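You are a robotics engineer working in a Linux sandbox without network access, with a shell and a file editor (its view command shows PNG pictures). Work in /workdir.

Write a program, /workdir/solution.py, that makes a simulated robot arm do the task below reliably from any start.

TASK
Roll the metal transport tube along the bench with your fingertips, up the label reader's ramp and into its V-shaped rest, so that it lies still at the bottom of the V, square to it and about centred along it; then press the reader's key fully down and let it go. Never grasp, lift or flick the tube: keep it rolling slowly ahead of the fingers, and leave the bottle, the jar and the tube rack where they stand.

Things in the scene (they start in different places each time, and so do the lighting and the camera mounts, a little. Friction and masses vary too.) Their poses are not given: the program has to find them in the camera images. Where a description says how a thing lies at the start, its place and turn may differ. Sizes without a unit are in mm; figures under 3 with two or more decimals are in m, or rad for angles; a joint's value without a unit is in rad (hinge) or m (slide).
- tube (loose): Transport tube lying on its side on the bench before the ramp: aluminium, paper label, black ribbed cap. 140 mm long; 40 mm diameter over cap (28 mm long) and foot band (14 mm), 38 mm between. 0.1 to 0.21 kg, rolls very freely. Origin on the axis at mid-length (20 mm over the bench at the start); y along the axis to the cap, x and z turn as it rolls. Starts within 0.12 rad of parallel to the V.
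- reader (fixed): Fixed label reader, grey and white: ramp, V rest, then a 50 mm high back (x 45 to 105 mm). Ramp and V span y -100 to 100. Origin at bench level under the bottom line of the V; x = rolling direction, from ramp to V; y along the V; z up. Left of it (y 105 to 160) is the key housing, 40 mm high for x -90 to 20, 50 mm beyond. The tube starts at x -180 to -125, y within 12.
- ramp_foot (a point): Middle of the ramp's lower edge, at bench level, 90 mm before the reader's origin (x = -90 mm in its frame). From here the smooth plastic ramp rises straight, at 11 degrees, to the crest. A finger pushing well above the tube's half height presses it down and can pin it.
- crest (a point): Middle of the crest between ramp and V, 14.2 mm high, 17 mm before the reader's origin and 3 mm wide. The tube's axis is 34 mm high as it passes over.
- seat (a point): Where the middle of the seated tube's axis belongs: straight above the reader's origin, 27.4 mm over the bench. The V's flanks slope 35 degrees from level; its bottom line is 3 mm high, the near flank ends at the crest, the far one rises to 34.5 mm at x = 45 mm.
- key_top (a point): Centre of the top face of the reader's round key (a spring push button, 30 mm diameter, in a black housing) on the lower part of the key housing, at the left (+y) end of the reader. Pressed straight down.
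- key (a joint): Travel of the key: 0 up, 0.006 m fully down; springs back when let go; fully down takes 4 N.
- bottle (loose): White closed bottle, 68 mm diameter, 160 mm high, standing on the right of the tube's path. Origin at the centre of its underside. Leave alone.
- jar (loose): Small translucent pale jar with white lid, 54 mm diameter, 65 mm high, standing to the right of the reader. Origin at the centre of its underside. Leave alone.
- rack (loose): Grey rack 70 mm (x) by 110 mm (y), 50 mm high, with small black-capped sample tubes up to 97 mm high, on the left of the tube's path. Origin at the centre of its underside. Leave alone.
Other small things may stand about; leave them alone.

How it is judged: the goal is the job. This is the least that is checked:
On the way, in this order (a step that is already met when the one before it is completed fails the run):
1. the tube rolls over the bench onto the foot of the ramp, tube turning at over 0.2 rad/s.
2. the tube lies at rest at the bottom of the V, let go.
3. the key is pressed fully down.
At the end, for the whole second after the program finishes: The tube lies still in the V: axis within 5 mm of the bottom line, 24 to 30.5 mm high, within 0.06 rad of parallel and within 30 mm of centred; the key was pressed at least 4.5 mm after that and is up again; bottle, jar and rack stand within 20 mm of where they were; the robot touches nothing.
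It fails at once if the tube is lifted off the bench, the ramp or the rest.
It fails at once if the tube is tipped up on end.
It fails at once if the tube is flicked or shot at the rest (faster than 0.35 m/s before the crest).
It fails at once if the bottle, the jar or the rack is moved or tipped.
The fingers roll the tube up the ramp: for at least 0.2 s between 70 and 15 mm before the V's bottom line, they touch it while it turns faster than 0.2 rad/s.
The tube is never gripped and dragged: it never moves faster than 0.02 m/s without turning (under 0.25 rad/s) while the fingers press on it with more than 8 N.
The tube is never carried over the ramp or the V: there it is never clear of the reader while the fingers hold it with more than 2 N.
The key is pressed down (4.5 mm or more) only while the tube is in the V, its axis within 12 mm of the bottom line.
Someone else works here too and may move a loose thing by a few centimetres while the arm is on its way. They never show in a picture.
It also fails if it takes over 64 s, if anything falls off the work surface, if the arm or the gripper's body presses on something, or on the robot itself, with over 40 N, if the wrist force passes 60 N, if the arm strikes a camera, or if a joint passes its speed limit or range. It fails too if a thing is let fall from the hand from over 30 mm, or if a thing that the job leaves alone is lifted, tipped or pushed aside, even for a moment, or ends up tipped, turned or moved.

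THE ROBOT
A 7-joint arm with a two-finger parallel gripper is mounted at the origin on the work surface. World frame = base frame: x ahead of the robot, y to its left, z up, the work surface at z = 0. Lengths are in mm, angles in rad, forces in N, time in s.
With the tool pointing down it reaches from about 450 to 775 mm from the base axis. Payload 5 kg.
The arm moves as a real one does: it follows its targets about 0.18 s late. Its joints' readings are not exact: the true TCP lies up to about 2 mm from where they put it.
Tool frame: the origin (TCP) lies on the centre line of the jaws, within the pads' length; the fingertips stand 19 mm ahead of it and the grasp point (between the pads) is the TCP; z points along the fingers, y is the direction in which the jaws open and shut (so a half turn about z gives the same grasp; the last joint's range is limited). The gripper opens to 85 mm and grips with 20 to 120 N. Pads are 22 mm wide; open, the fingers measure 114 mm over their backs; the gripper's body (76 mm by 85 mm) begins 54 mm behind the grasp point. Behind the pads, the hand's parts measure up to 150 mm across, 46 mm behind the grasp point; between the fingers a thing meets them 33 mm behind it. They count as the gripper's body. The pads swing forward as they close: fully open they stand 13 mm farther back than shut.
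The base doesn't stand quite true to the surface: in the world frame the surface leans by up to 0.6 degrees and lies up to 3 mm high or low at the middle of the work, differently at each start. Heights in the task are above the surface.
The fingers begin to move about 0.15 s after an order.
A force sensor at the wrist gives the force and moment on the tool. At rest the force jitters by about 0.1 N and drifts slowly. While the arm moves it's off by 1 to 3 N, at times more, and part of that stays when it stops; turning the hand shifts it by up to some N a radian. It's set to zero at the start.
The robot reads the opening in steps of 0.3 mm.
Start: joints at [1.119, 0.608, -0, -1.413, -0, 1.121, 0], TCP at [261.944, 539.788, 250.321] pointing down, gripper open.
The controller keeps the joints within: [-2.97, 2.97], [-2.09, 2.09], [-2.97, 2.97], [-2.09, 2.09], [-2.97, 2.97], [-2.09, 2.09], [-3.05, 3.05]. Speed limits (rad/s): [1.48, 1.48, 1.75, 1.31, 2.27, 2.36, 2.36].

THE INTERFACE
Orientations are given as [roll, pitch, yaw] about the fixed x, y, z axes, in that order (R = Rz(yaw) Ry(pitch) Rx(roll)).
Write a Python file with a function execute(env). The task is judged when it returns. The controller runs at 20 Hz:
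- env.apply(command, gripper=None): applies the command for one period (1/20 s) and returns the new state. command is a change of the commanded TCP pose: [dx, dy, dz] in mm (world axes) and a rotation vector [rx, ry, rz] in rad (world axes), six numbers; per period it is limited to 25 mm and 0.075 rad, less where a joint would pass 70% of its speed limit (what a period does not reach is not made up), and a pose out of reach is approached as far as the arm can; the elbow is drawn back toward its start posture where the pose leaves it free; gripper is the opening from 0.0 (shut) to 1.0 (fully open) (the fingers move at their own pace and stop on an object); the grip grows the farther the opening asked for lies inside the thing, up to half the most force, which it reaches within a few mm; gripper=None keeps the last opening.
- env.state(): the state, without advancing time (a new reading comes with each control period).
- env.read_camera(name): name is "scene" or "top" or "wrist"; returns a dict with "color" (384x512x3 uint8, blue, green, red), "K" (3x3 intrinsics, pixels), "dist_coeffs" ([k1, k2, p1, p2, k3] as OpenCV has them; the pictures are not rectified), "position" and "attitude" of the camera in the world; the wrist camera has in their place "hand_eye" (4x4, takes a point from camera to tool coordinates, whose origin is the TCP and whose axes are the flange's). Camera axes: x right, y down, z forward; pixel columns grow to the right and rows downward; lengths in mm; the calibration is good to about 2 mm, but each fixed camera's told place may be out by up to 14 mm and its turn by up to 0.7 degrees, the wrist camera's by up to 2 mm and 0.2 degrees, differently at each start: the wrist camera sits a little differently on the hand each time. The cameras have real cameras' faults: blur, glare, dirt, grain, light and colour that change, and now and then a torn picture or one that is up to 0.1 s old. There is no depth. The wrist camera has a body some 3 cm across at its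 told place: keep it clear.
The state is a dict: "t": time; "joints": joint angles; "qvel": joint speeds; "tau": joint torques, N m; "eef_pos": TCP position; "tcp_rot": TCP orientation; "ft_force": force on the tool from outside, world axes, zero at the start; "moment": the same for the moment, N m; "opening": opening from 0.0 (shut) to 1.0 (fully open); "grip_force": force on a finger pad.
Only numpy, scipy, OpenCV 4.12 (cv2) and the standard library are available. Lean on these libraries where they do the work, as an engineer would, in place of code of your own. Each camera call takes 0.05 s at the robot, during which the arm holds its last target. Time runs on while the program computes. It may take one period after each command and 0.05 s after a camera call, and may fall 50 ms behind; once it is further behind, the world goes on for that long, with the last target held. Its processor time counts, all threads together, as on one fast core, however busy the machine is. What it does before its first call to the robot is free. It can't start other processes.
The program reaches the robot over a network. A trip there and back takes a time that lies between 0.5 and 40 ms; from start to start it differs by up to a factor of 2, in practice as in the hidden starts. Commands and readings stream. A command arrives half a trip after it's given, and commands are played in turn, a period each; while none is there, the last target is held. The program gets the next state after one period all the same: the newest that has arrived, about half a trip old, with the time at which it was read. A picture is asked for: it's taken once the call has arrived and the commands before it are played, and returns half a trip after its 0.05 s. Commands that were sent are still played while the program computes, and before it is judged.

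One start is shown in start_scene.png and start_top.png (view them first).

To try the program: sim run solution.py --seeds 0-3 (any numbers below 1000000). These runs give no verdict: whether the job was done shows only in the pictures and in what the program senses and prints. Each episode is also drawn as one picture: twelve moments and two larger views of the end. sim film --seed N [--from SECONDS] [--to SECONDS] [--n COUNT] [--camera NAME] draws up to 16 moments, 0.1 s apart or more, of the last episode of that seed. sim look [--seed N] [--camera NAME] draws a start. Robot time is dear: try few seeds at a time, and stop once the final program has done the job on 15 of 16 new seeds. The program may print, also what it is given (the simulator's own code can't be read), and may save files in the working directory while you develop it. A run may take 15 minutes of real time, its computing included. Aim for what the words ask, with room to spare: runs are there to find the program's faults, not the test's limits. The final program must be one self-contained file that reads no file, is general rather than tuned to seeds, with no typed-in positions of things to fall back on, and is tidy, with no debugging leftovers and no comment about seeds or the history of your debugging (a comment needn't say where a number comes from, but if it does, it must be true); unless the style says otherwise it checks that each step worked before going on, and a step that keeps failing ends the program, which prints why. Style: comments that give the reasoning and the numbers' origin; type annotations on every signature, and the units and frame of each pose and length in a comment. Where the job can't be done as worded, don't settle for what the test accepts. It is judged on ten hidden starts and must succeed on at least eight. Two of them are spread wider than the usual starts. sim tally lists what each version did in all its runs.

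View /workdir/start_scene.png

View /workdir/start_top.png

```bash
cd /workdir; ls -la; sim --help; sim run --help; sim look --help; sim film --help; python3 -V; nproc
```

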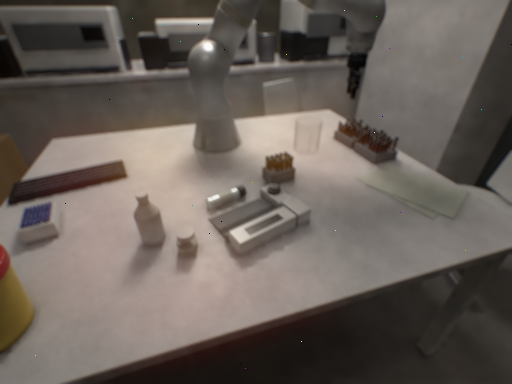

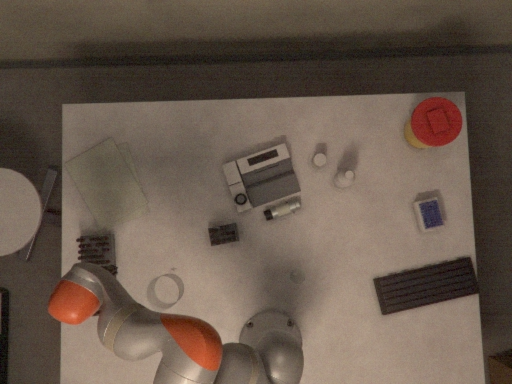

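```text
total 476
drwxr-xr-x  3 agent agent   4096 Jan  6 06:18 .
drwxr-xr-x 23 root  root    4096 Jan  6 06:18 ..
drwxr-xr-x  2 agent agent   4096 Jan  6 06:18 pics
-rw-r--r--  1 agent agent 171368 Jan  1  1970 start_scene.png
-rw-r--r--  1 agent agent 300232 Jan  1  1970 start_top.png
usage: sim [-h] {run,look,film,tally} ...

positional arguments:
  {run,look,film,tally}

options:
  -h, --help            show this help message and exit
usage: sim run [-h] [--seeds SEEDS] [--film] program

positional arguments:
  program

options:
  -h, --help     show this help message and exit
  --seeds SEEDS
  --film
usage: sim look [-h] [--seed SEED] [--camera CAMERA]

options:
  -h, --help       show this help message and exit
  --seed SEED
  --camera CAMERA
usage: sim film [-h] [--seed SEED] [--from START] [--to STOP] [--n N]
                [--camera CAMERA]

options:
  -h, --help       show this help message and exit
  --seed SEED
  --from START
  --to STOP
  --n N
  --camera CAMERA
Python 3.13.15
4
```

```bash
cd /workdir; for s in 0 1 2 3 4 5; do sim look --seed $s --camera top; done; sim look --seed 0 --camera wrist; sim look --seed 0;  ls -la pics; sim tally; python3 -c "import cv2, scipy, numpy; print(cv2.__version__, scipy.__version__, numpy.__version__)"; pip list 2>/dev/null
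```

```text
picture: /workdir/pics/look_1.png
picture: /workdir/pics/look_2.png
picture: /workdir/pics/look_3.png
picture: /workdir/pics/look_4.png
picture: /workdir/pics/look_5.png
picture: /workdir/pics/look_6.png
picture: /workdir/pics/look_7.png
picture: /workdir/pics/look_8.png
total 2012
drwxr-xr-x 2 agent agent   4096 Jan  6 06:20 .
drwxr-xr-x 3 agent agent   4096 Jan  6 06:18 ..
-rw-r--r-- 1 agent agent 226553 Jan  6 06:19 look_1.png
-rw-r--r-- 1 agent agent 227351 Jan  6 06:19 look_2.png
-rw-r--r-- 1 agent agent 275746 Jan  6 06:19 look_3.png
-rw-r--r-- 1 agent agent 231563 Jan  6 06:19 look_4.png
-rw-r--r-- 1 agent agent 230414 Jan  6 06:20 look_5.png
-rw-r--r-- 1 agent agent 227484 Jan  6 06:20 look_6.png
-rw-r--r-- 1 agent agent 252496 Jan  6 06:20 look_7.png
-rw-r--r-- 1 agent agent 363564 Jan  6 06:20 look_8.png
no runs yet
4.12.0 1.16.1 2.3.5
```

```bash
cd /workdir; python3 -c "
import cv2,numpy as np
im=[cv2.imread(f'pics/look_{i}.png') for i in range(1,9)]
print([i.shape for i in im])
cv2.imwrite('m.png',np.vstack([np.hstack(im[:3]),np.hstack(im[3:6])]))
"
```

View /workdir/m.png

View /workdir/pics/look_7.png

View /workdir/pics/look_8.png

```text
[(384, 512, 3), (384, 512, 3), (384, 512, 3), (384, 512, 3), (384, 512, 3), (384, 512, 3), (384, 512, 3), (384, 512, 3)]
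```

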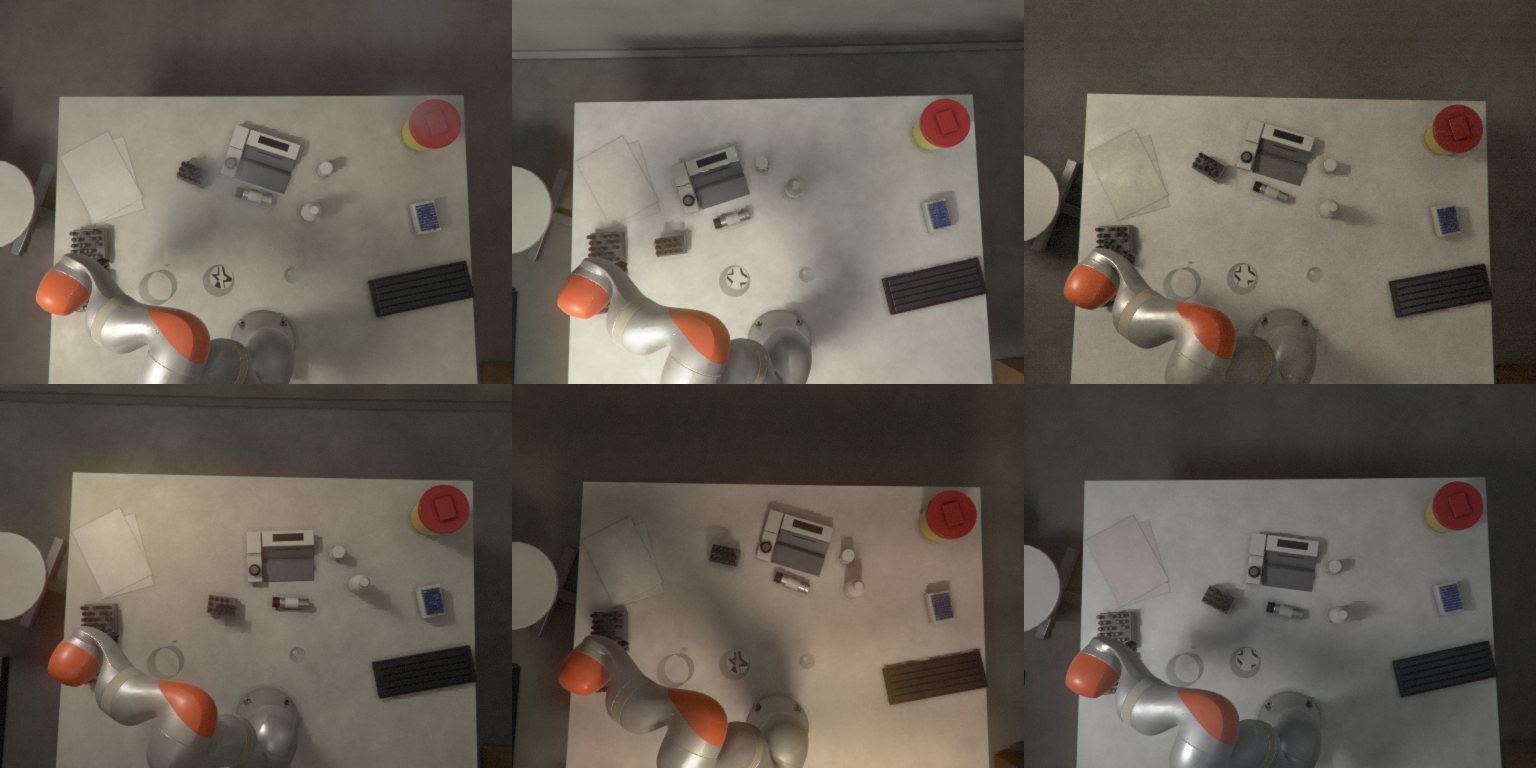

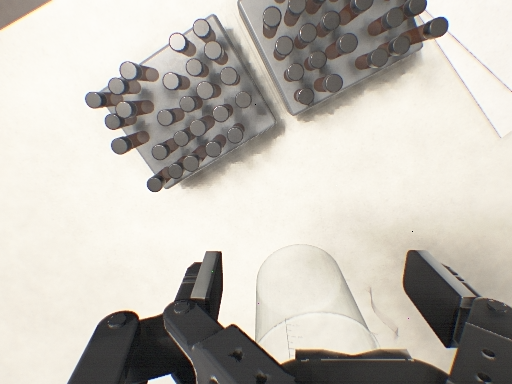

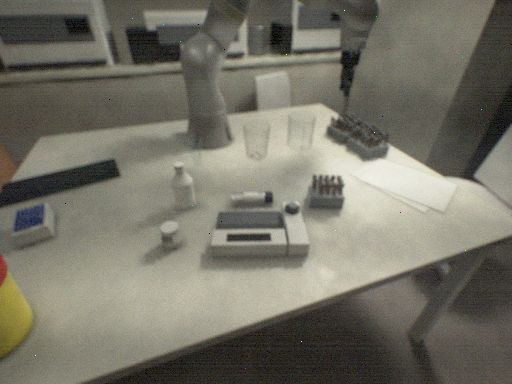

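```bash
cd /workdir; mkdir -p data; cat > probe.py <<'E'
import numpy as np, pickle, os, time
def execute(env):
    np.set_printoptions(precision=4, suppress=True)
    print(env.state())
    d={}
    for n in ("top","scene","wrist"):
        c=env.read_camera(n); d[n]=c
        print(n,{k:v for k,v in c.items() if k!="color"})
    print(os.getcwd(), [a for a in dir(env) if not a.startswith('_')])
    pickle.dump(d,open("/workdir/data/probe.pkl","wb"))
E
sim run probe.py --seeds 0; ls data pics
```

```text
seed 0: ran (1.47 s)
  peaks (forces smoothed over 0.04 s; joint_speed as a share of its limit): {'wrist_N': 0.04, 'joint_speed': 0.0}
  printed:
    {'t': 0.0, 'joints': array([ 1.119 ,  0.6078,  0.    , -1.4132, -0.    ,  1.1206,  0.    ]), 'qvel': array([-0.0028, -0.0012, -0.0027, -0.0004,  0.0013,  0.0047,  0.0004]), 'tau': array([ -0.176 , -58.329 ,  -0.5762,  23.8678,  -0.6539,   0.0101,
             0.0156]), 'eef_pos': array([261.9442, 539.7919, 250.3229]), 'tcp_rot': array([-3.1416, -0.    ,  1.119 ]), 'ft_force': array([0., 0., 0.]), 'moment': array([-0.0014, -0.0009, -0.0021]), 'grip_force': 0.0, 'opening': 0.9985128805620607}
    top {'K': array([[489.92  ,   0.    , 255.5   ],
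           [  0.    , 489.92  , 189.4733],
           [  0.    ,   0.    ,   1.    ]]), 'dist_coeffs': array([0.0297, 0.    , 0.    , 0.    , 0.    ]), 'position': array([ 407.7052,   18.1972, 1908.9664]), 'attitude': array([-3.0482,  0.0056, -1.5838])}
    scene {'K': array([[269.3689,   0.    , 255.5   ],
           [  0.    , 269.3689, 191.5   ],
           [  0.    ,   0.    ,   1.    ]]), 'dist_coeffs': array([ 0.003 , -0.0001,  0.    ,  0.    ,  0.    ]), 'position': array([1242.501 , -211.0167,  584.5433]), 'attitude': array([-2.188 , -0.0133,  1.2268])}
    wrist {'K': array([[314.072,   0.   , 260.036],
           [  0.   , 313.608, 191.148],
           [  0.   ,   0.   ,   1.   ]]), 'dist_coeffs': array([-0.0514,  0.0635,  0.0001,  0.0017, -0.0223]), 'hand_eye': array([[   0.0003,   -0.9534,   -0.3016,   76.5559],
           [   1.    ,    0.0002,    0.0002,  -22.8167],
           [  -0.0001,   -0.3016,    0.9534, -123.0637],
           [   0.    ,    0.    ,    0.    ,    1.    ]])}
    /workdir ['IKError', 'apply', 'read_camera', 'state']
1 run
data:
probe.pkl

pics:
look_1.png
look_2.png
look_3.png
look_4.png
look_5.png
look_6.png
look_7.png
look_8.png
```

```bash
cd /workdir; cat > probe.py <<'E'
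import numpy as np, pickle, os, glob
from scipy.spatial.transform import Rotation as Rot
def R(yaw,tilt): return Rot.from_euler('z',yaw)*Rot.from_euler('y',-tilt)*Rot.from_euler('x',np.pi)
def execute(env):
    s=env.state(); P=[s['eef_pos'].copy(),Rot.from_euler('xyz',s['tcp_rot'])]
    out=[]
    def snap(n):
        c=env.read_camera(n); c['state']=env.state(); c['name']=n; out.append(c)
    def move(p,r,T):
        p0,r0=P; n=int(T*20); rv=(r*r0.inv()).as_rotvec(); a0=0
        for i in range(1,n+1):
            u=i/n; a=u*u*(3-2*u)
            env.apply(np.r_[(p-p0)*(a-a0),rv*(a-a0)],0.8); a0=a
        P[:]=[p,r]
        for i in range(10): s=env.apply(np.zeros(6))
        print(s['t'],s['eef_pos']-p,(Rot.from_euler('xyz',s['tcp_rot'])*r.inv()).as_rotvec(),s['ft_force'])
    snap('top'); snap('scene')
    move(np.array([600,50,300.]),R(0,0.3),3); snap('wrist')
    move(np.array([620,50,200.]),R(0,0.3),1.2); snap('wrist')
    move(np.array([540,50,200.]),R(0,0.3),1.0); snap('wrist')
    pickle.dump(out,open("data/a%d.pkl"%len(glob.glob('data/a*.pkl')),"wb"))
E
for s in 0 1 2 3; do sim run probe.py --seeds $s; done; python3 -c "
import cv2,numpy as np,pickle
rows=[np.hstack([c['color'] for c in pickle.load(open(f'data/a{i}.pkl','rb'))[2:]]) for i in range(4)]
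cv2.imwrite('m.png',np.vstack(rows))"
```

View /workdir/m.png

```text
seed 0: ran (8.29 s)
  peaks (forces smoothed over 0.04 s; joint_speed as a share of its limit): {'wrist_N': 0.69, 'joint_speed': 0.29}
  printed:
    3.6167 [-0.03392954  0.04205772 -0.01419049] [-2.45008929e-05  5.13677926e-05  1.07610387e-04] [ 0.05749781 -0.30263557  0.05772138]
    5.375 [-0.01655137 -0.0017545   0.04324396] [-8.29317907e-06  3.59492425e-05  7.75649579e-06] [ 0.43881642 -0.60391097  0.37649713]
    6.9333 [ 0.06419593 -0.00466961 -0.00025746] [-6.65675139e-06  1.61235814e-05  5.53980347e-06] [ 0.5523822  -0.14539617  0.22392615]
seed 0 drawn, picture: /workdir/pics/film_2_0.png
1 run
seed 1: ran (8.29 s)
  peaks (forces smoothed over 0.04 s; joint_speed as a share of its limit): {'wrist_N': 0.69, 'joint_speed': 0.29}
  printed:
    3.6167 [-0.03490636  0.04231055 -0.01512912] [-2.63403245e-05  4.60712176e-05  1.00431475e-04] [-0.57663915  0.64171415 -0.30702537]
    5.375 [-0.01128496 -0.00201451  0.05462155] [-1.54351759e-06  4.39686564e-06 -5.73764105e-06] [-0.73629389  0.45893092  0.14631203]
    6.9333 [ 0.06700183 -0.00148695  0.00689971] [ 3.13044084e-06 -1.37787673e-05 -1.17676985e-05] [-0.58211284  0.50281457 -0.17704763]
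seed 1 drawn, picture: /workdir/pics/film_3_1.png
1 run
seed 2: ran (8.32 s)
  peaks (forces smoothed over 0.04 s; joint_speed as a share of its limit): {'wrist_N': 0.7, 'joint_speed': 0.29}
  printed:
    3.6167 [-0.03328588  0.04253376 -0.0189368 ] [-1.86676941e-05  5.19916009e-05  9.55608220e-05] [ 0.04375356 -0.49180183  0.36543739]
    5.3833 [-0.01123717 -0.00051771  0.05039202] [ 1.67163222e-06  1.19573071e-05 -3.84964483e-06] [-0.42214764 -0.43607086  0.0491871 ]
    6.95 [ 0.06959707 -0.00138381  0.00185675] [ 4.56315570e-06 -8.25051228e-06 -6.95589547e-06] [ 0.20927409 -0.26902923 -0.19598191]
seed 2 drawn, picture: /workdir/pics/film_4_2.png
1 run
seed 3: ran (8.29 s)
  peaks (forces smoothed over 0.04 s; joint_speed as a share of its limit): {'wrist_N': 0.68, 'joint_speed': 0.29}
  printed:
    3.6083 [-0.0330271   0.03354533 -0.01239296] [-3.59540824e-05  4.83494536e-05  9.70500176e-05] [-0.39883937 -0.49680026 -0.57023811]
    5.3667 [-0.01138734 -0.00112236  0.05408635] [-8.94486442e-06  1.39518507e-05  2.90133509e-06] [ 0.25556156 -0.10362606 -0.49329399]
    6.925 [ 0.06519732 -0.00286334  0.00636972] [-7.57367856e-06 -5.95723071e-06  1.07985288e-05] [-0.10202055 -0.25555997 -0.31366668]
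seed 3 drawn, picture: /workdir/pics/film_5_3.png
1 run
```

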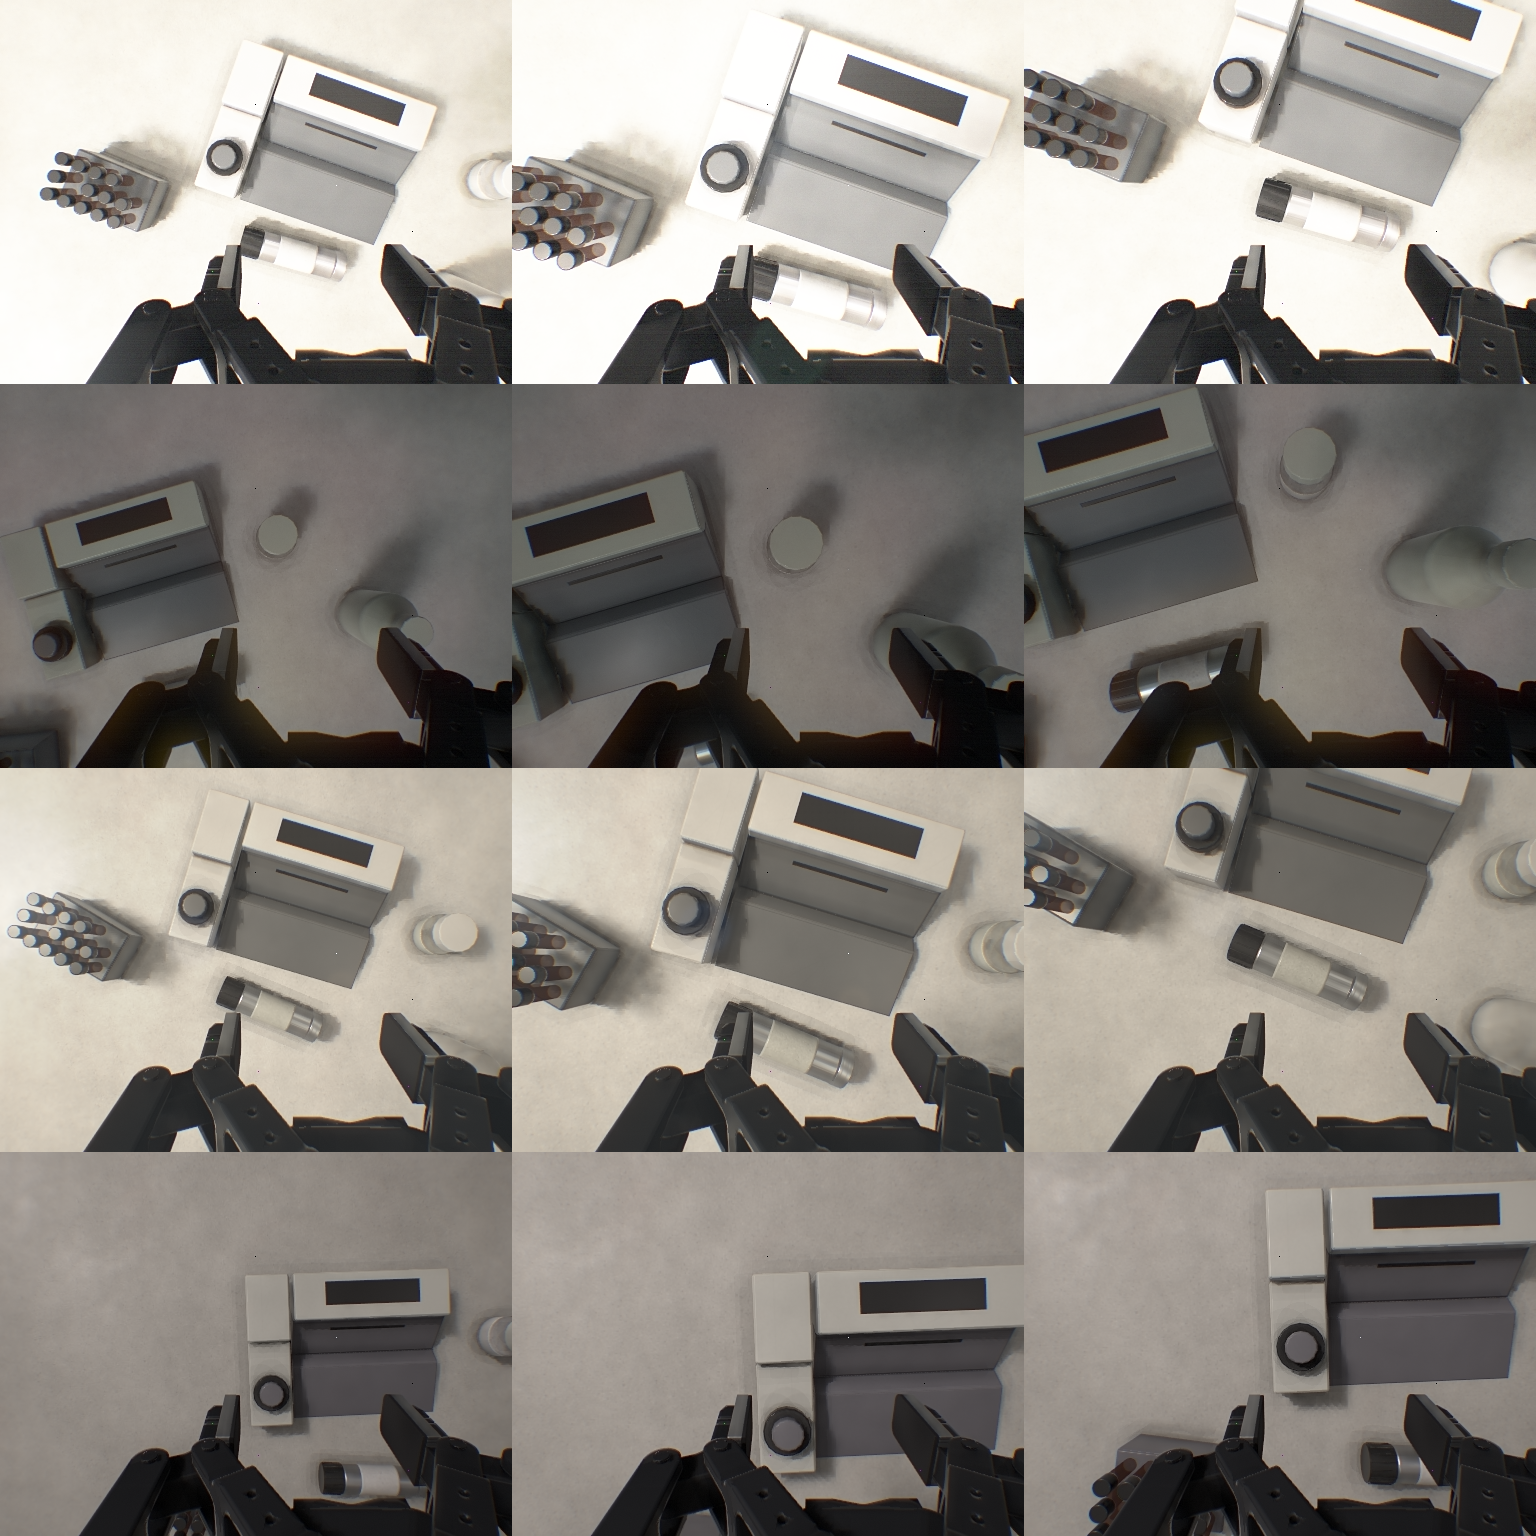

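```bash
cd /workdir; python3 -c "
import cv2,numpy as np,pickle
d=pickle.load(open('data/a2.pkl','rb'))
cv2.imwrite('m.png',cv2.resize(d[3]['color'],None,fx=3,fy=3,interpolation=cv2.INTER_CUBIC))
cv2.imwrite('m2.png',cv2.resize(d[4]['color'],None,fx=3,fy=3,interpolation=cv2.INTER_CUBIC))
for i in range(4):
  d=pickle.load(open(f'data/a{i}.pkl','rb'))
  print(d[0]['position'],d[0]['attitude'],d[2]['K'].ravel(),d[2]['hand_eye'][:3].round(3), d[2]['state']['opening'])
"
```

View /workdir/m.png

View /workdir/m2.png

```text
[ 407.70517081   18.19716503 1908.96641384] [-3.04816959  0.00558962 -1.58383407] [314.072   0.    260.036   0.    313.608 191.148   0.      0.      1.   ] [[   0.      -0.953   -0.302   76.556]
 [   1.       0.       0.     -22.817]
 [  -0.      -0.302    0.953 -123.064]] 0.8000702576112412
[ 395.0080445    43.14985919 1923.08956943] [-3.05104686  0.00779737 -1.59103621] [314.072   0.    260.036   0.    313.608 191.148   0.      0.      1.   ] [[   0.      -0.953   -0.302   76.556]
 [   1.       0.       0.     -22.818]
 [  -0.      -0.302    0.953 -123.061]] 0.8000702576112412
[ 393.95666278   41.30409102 1936.68629418] [-3.03857318 -0.00777478 -1.5599449 ] [314.072   0.    260.036   0.    313.608 191.148   0.      0.      1.   ] [[   0.      -0.953   -0.302   76.559]
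 [   1.       0.       0.     -22.818]
 [  -0.      -0.302    0.953 -123.057]] 0.8000702576112412
[ 391.32788403   33.6793616  1930.47066566] [-3.05318853e+00  1.37129665e-03 -1.54711610e+00] [314.072   0.    260.036   0.    313.608 191.148   0.      0.      1.   ] [[   0.      -0.953   -0.302   76.557]
 [   1.       0.       0.     -22.817]
 [  -0.      -0.302    0.953 -123.062]] 0.8000702576112412
```

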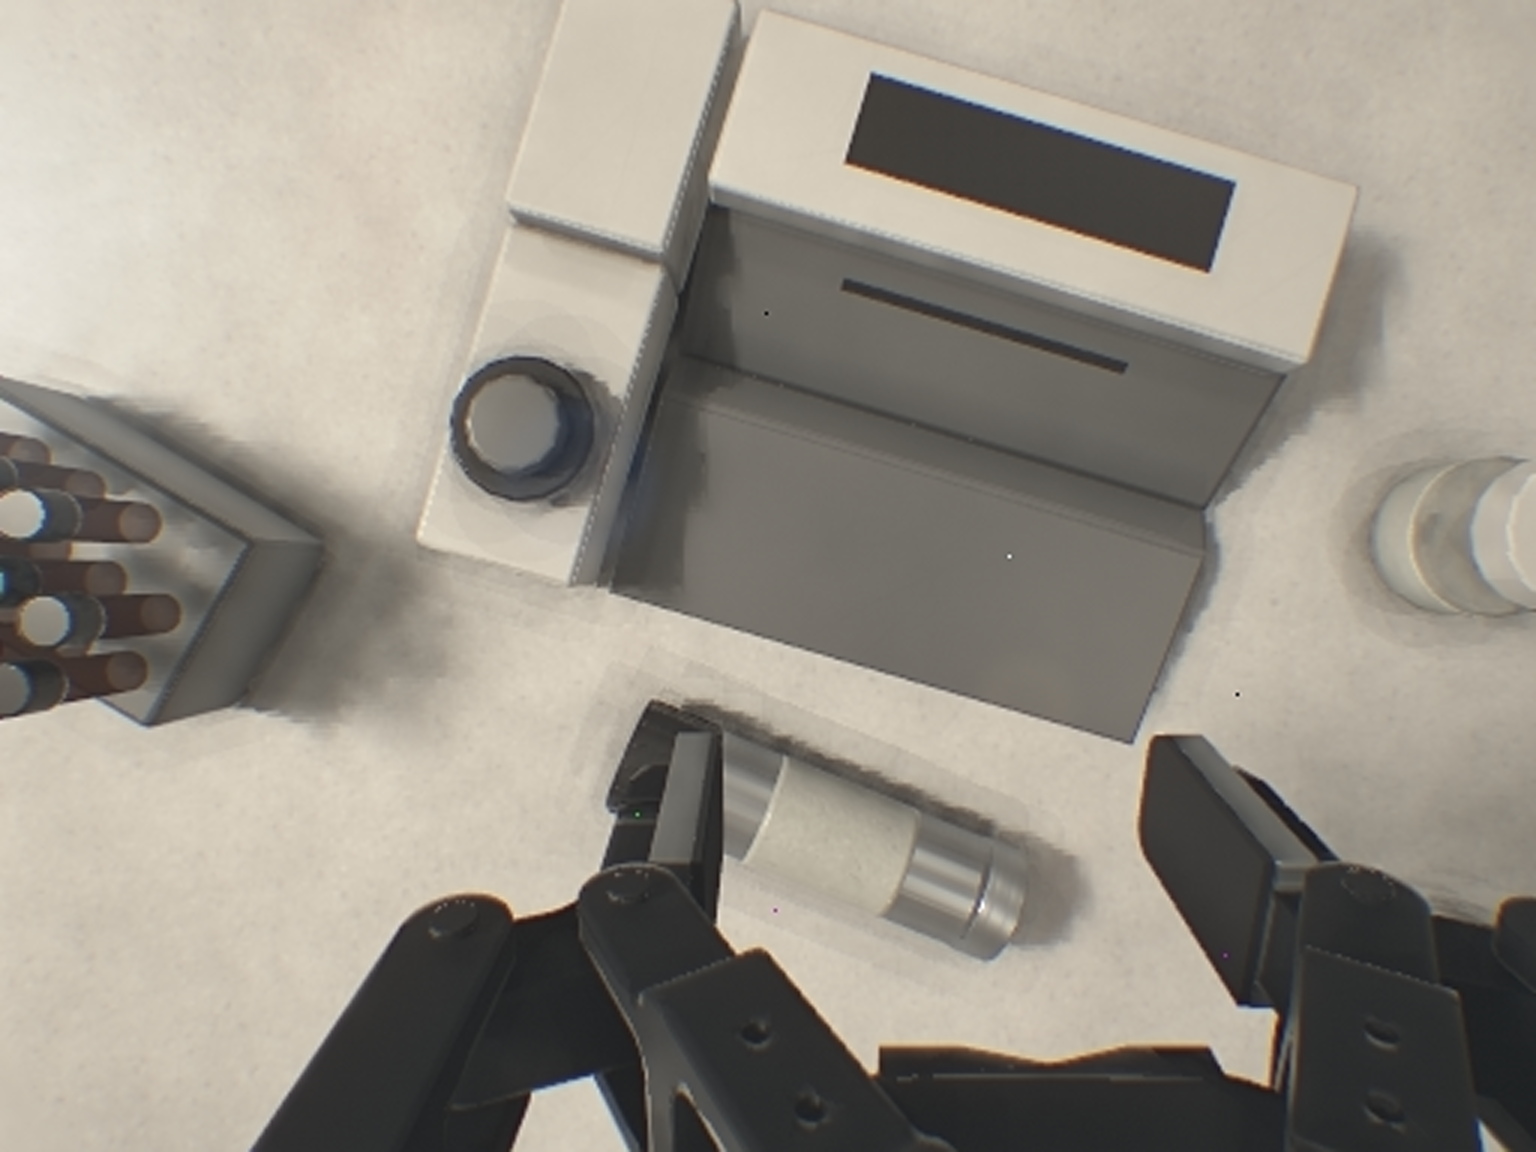

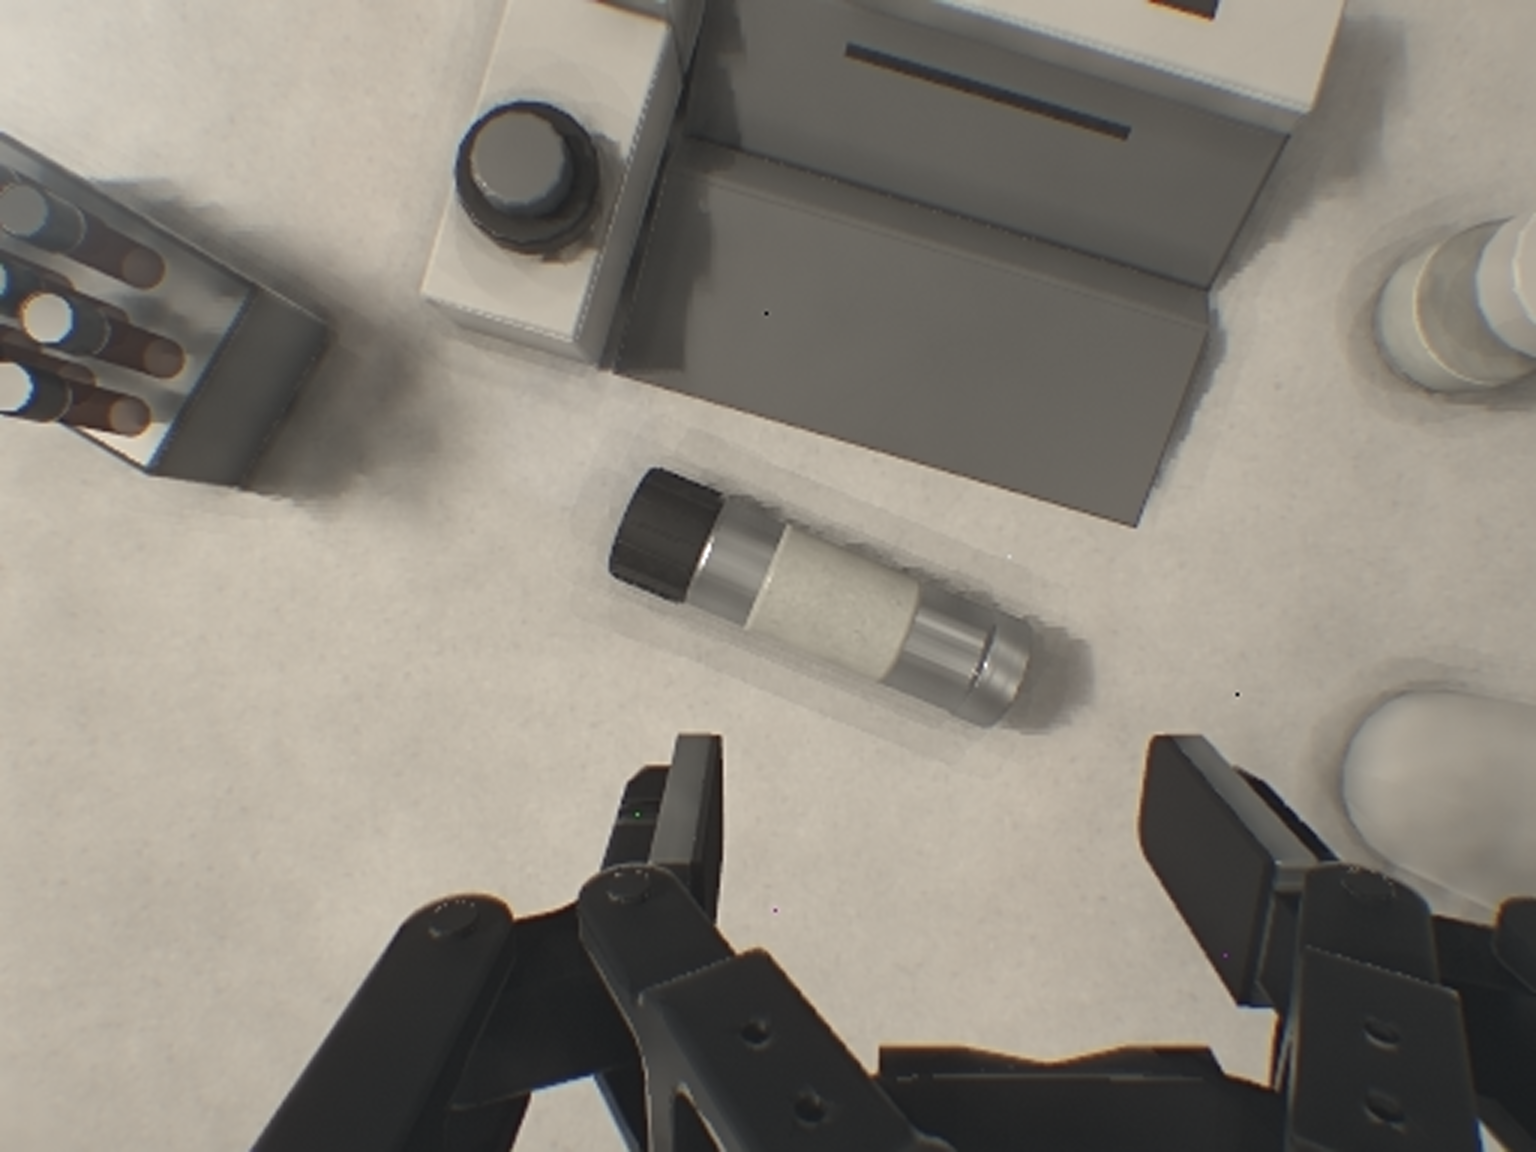

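```bash
cd /workdir; cat > meas.py <<'E'
import cv2,numpy as np,pickle
from scipy.spatial.transform import Rotation as Rot
from scipy.optimize import least_squares
np.set_printoptions(precision=2,suppress=True)
d=pickle.load(open('data/a2.pkl','rb'))
def pose(c):
    T=np.eye(4);T[:3,:3]=Rot.from_euler('xyz',c['state']['tcp_rot']).as_matrix();T[:3,3]=c['state']['eef_pos'];return T@c['hand_eye']
def proj(c,P):
    T=np.linalg.inv(pose(c));return cv2.projectPoints(np.array(P,float)@T[:3,:3].T+T[:3,3],np.zeros(3),np.zeros(3),c['K'],c['dist_coeffs'])[0][:,0]
px=lambda u:(np.array(u,float)+.5)/3-.5
obs=[(3,[-90,100,0],(611,592)),(3,[-90,-100,0],(1133,742)),(3,[0,-100,3],(1204,507)),(3,[45,-100,34.5],(1285,376)),(3,[105,-100,50],(1358,186)),(3,[105,100,50],(760,10)),
(4,[-90,100,0],(615,373)),(4,[-90,-100,0],(1137,526)),(4,[0,-100,3],(1211,290)),(4,[45,-100,34.5],(1288,135))]
W=lambda p,X:Rot.from_rotvec(p[3:]).apply(X)+p[:3]
r=least_squares(lambda p:np.concatenate([proj(d[i],[W(p,X)])[0]-px(u) for i,X,u in obs]),[700,50,0,0,0,-.3]);p=r.x;print(p,r.fun)
def onz(i,u,z): return least_squares(lambda x:proj(d[i],[W(p,[*x,z])])[0]-px(u),[0,0]).x
def tri(u,v): 
    r=least_squares(lambda x:np.r_[proj(d[3],[W(p,x)])[0]-px(u),proj(d[4],[W(p,x)])[0]-px(v)],[0,0,0]);return r.x,r.fun
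for u in (872,72),(1236,182),(1210,271),(846,162): print('disp',onz(3,u,50.5))
print(tri((1210,271),(1215,18)))
for u,v in zip([(843,279),(1129,362),(1126,373),(840,290)],[(848,44),(1132,128),(1129,139),(845,56)]):print('slit',tri(u,v))
print('key',tri((510,422),(517,157)))
print('ring',tri((452,425),(457,168)),tri((520,427),(526,172)),onz(3,(522,357),48),onz(3,(522,500),48),onz(3,(450,427),48))
print('hous',tri((417,541),(421,293)),tri((570,584),(573,338)))
for u in (660,467),(722,493),(685,602),(609,570),(788,526),(748,626),(918,585),(883,680),(1031,622),(993,726): print('tube',onz(4,u,20))
E
python3 meas.py
```

```text
[706.58  12.96  -6.94   0.     0.02  -0.28] [ 0.93 -0.16  0.83  0.56  0.51  0.77 -0.26 -1.02  0.94 -0.9   0.5  -0.34
 -0.32  0.42 -0.21  0.3  -1.84  0.71 -1.15 -0.03]
disp [94.88 60.18]
disp [ 93.75 -61.3 ]
disp [ 63.68 -61.05]
disp [64.36 59.94]
(array([ 62.45, -60.67,  53.63]), array([ 0.79, -0.  , -0.78, -0.  ]))
slit (array([34.27, 49.99, 32.13]), array([ 0.81,  0.  , -0.81, -0.  ]))
slit (array([ 35.49, -50.83,  29.4 ]), array([ 0.57, -0.  , -0.57,  0.  ]))
slit (array([ 31.62, -50.92,  29.25]), array([ 0.57, -0.  , -0.57,  0.  ]))
slit (array([30.89, 49.95, 30.6 ]), array([ 0.81,  0.  , -0.81, -0.  ]))
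key (array([-46.55, 132.78,  65.42]), array([ 0.96,  0.  , -0.96, -0.01]))
ring (array([-51.72, 152.96,  56.72]), array([ 0.64,  0.  , -0.64, -0.  ])) (array([-46.17, 133.03,  54.29]), array([ 0.8,  0. , -0.8, -0. ])) [-24.12 141.63] [-67.95 128.39] [-52.04 157.32]
hous (array([-89.91, 157.69,  44.71]), array([ 0.57, -0.  , -0.57, -0.  ])) (array([-89.52, 107.19,  40.79]), array([ 0.44, -0.  , -0.44, -0.  ]))
tube [-119.94   70.84]
tube [-122.58   47.75]
tube [-162.2    49.37]
tube [-158.99   77.62]
tube [-127.14   22.74]
tube [-164.03   26.26]
tube [-134.09  -25.87]
tube [-168.84  -23.43]
tube [-135.4   -66.89]
tube [-173.48  -64.24]
```

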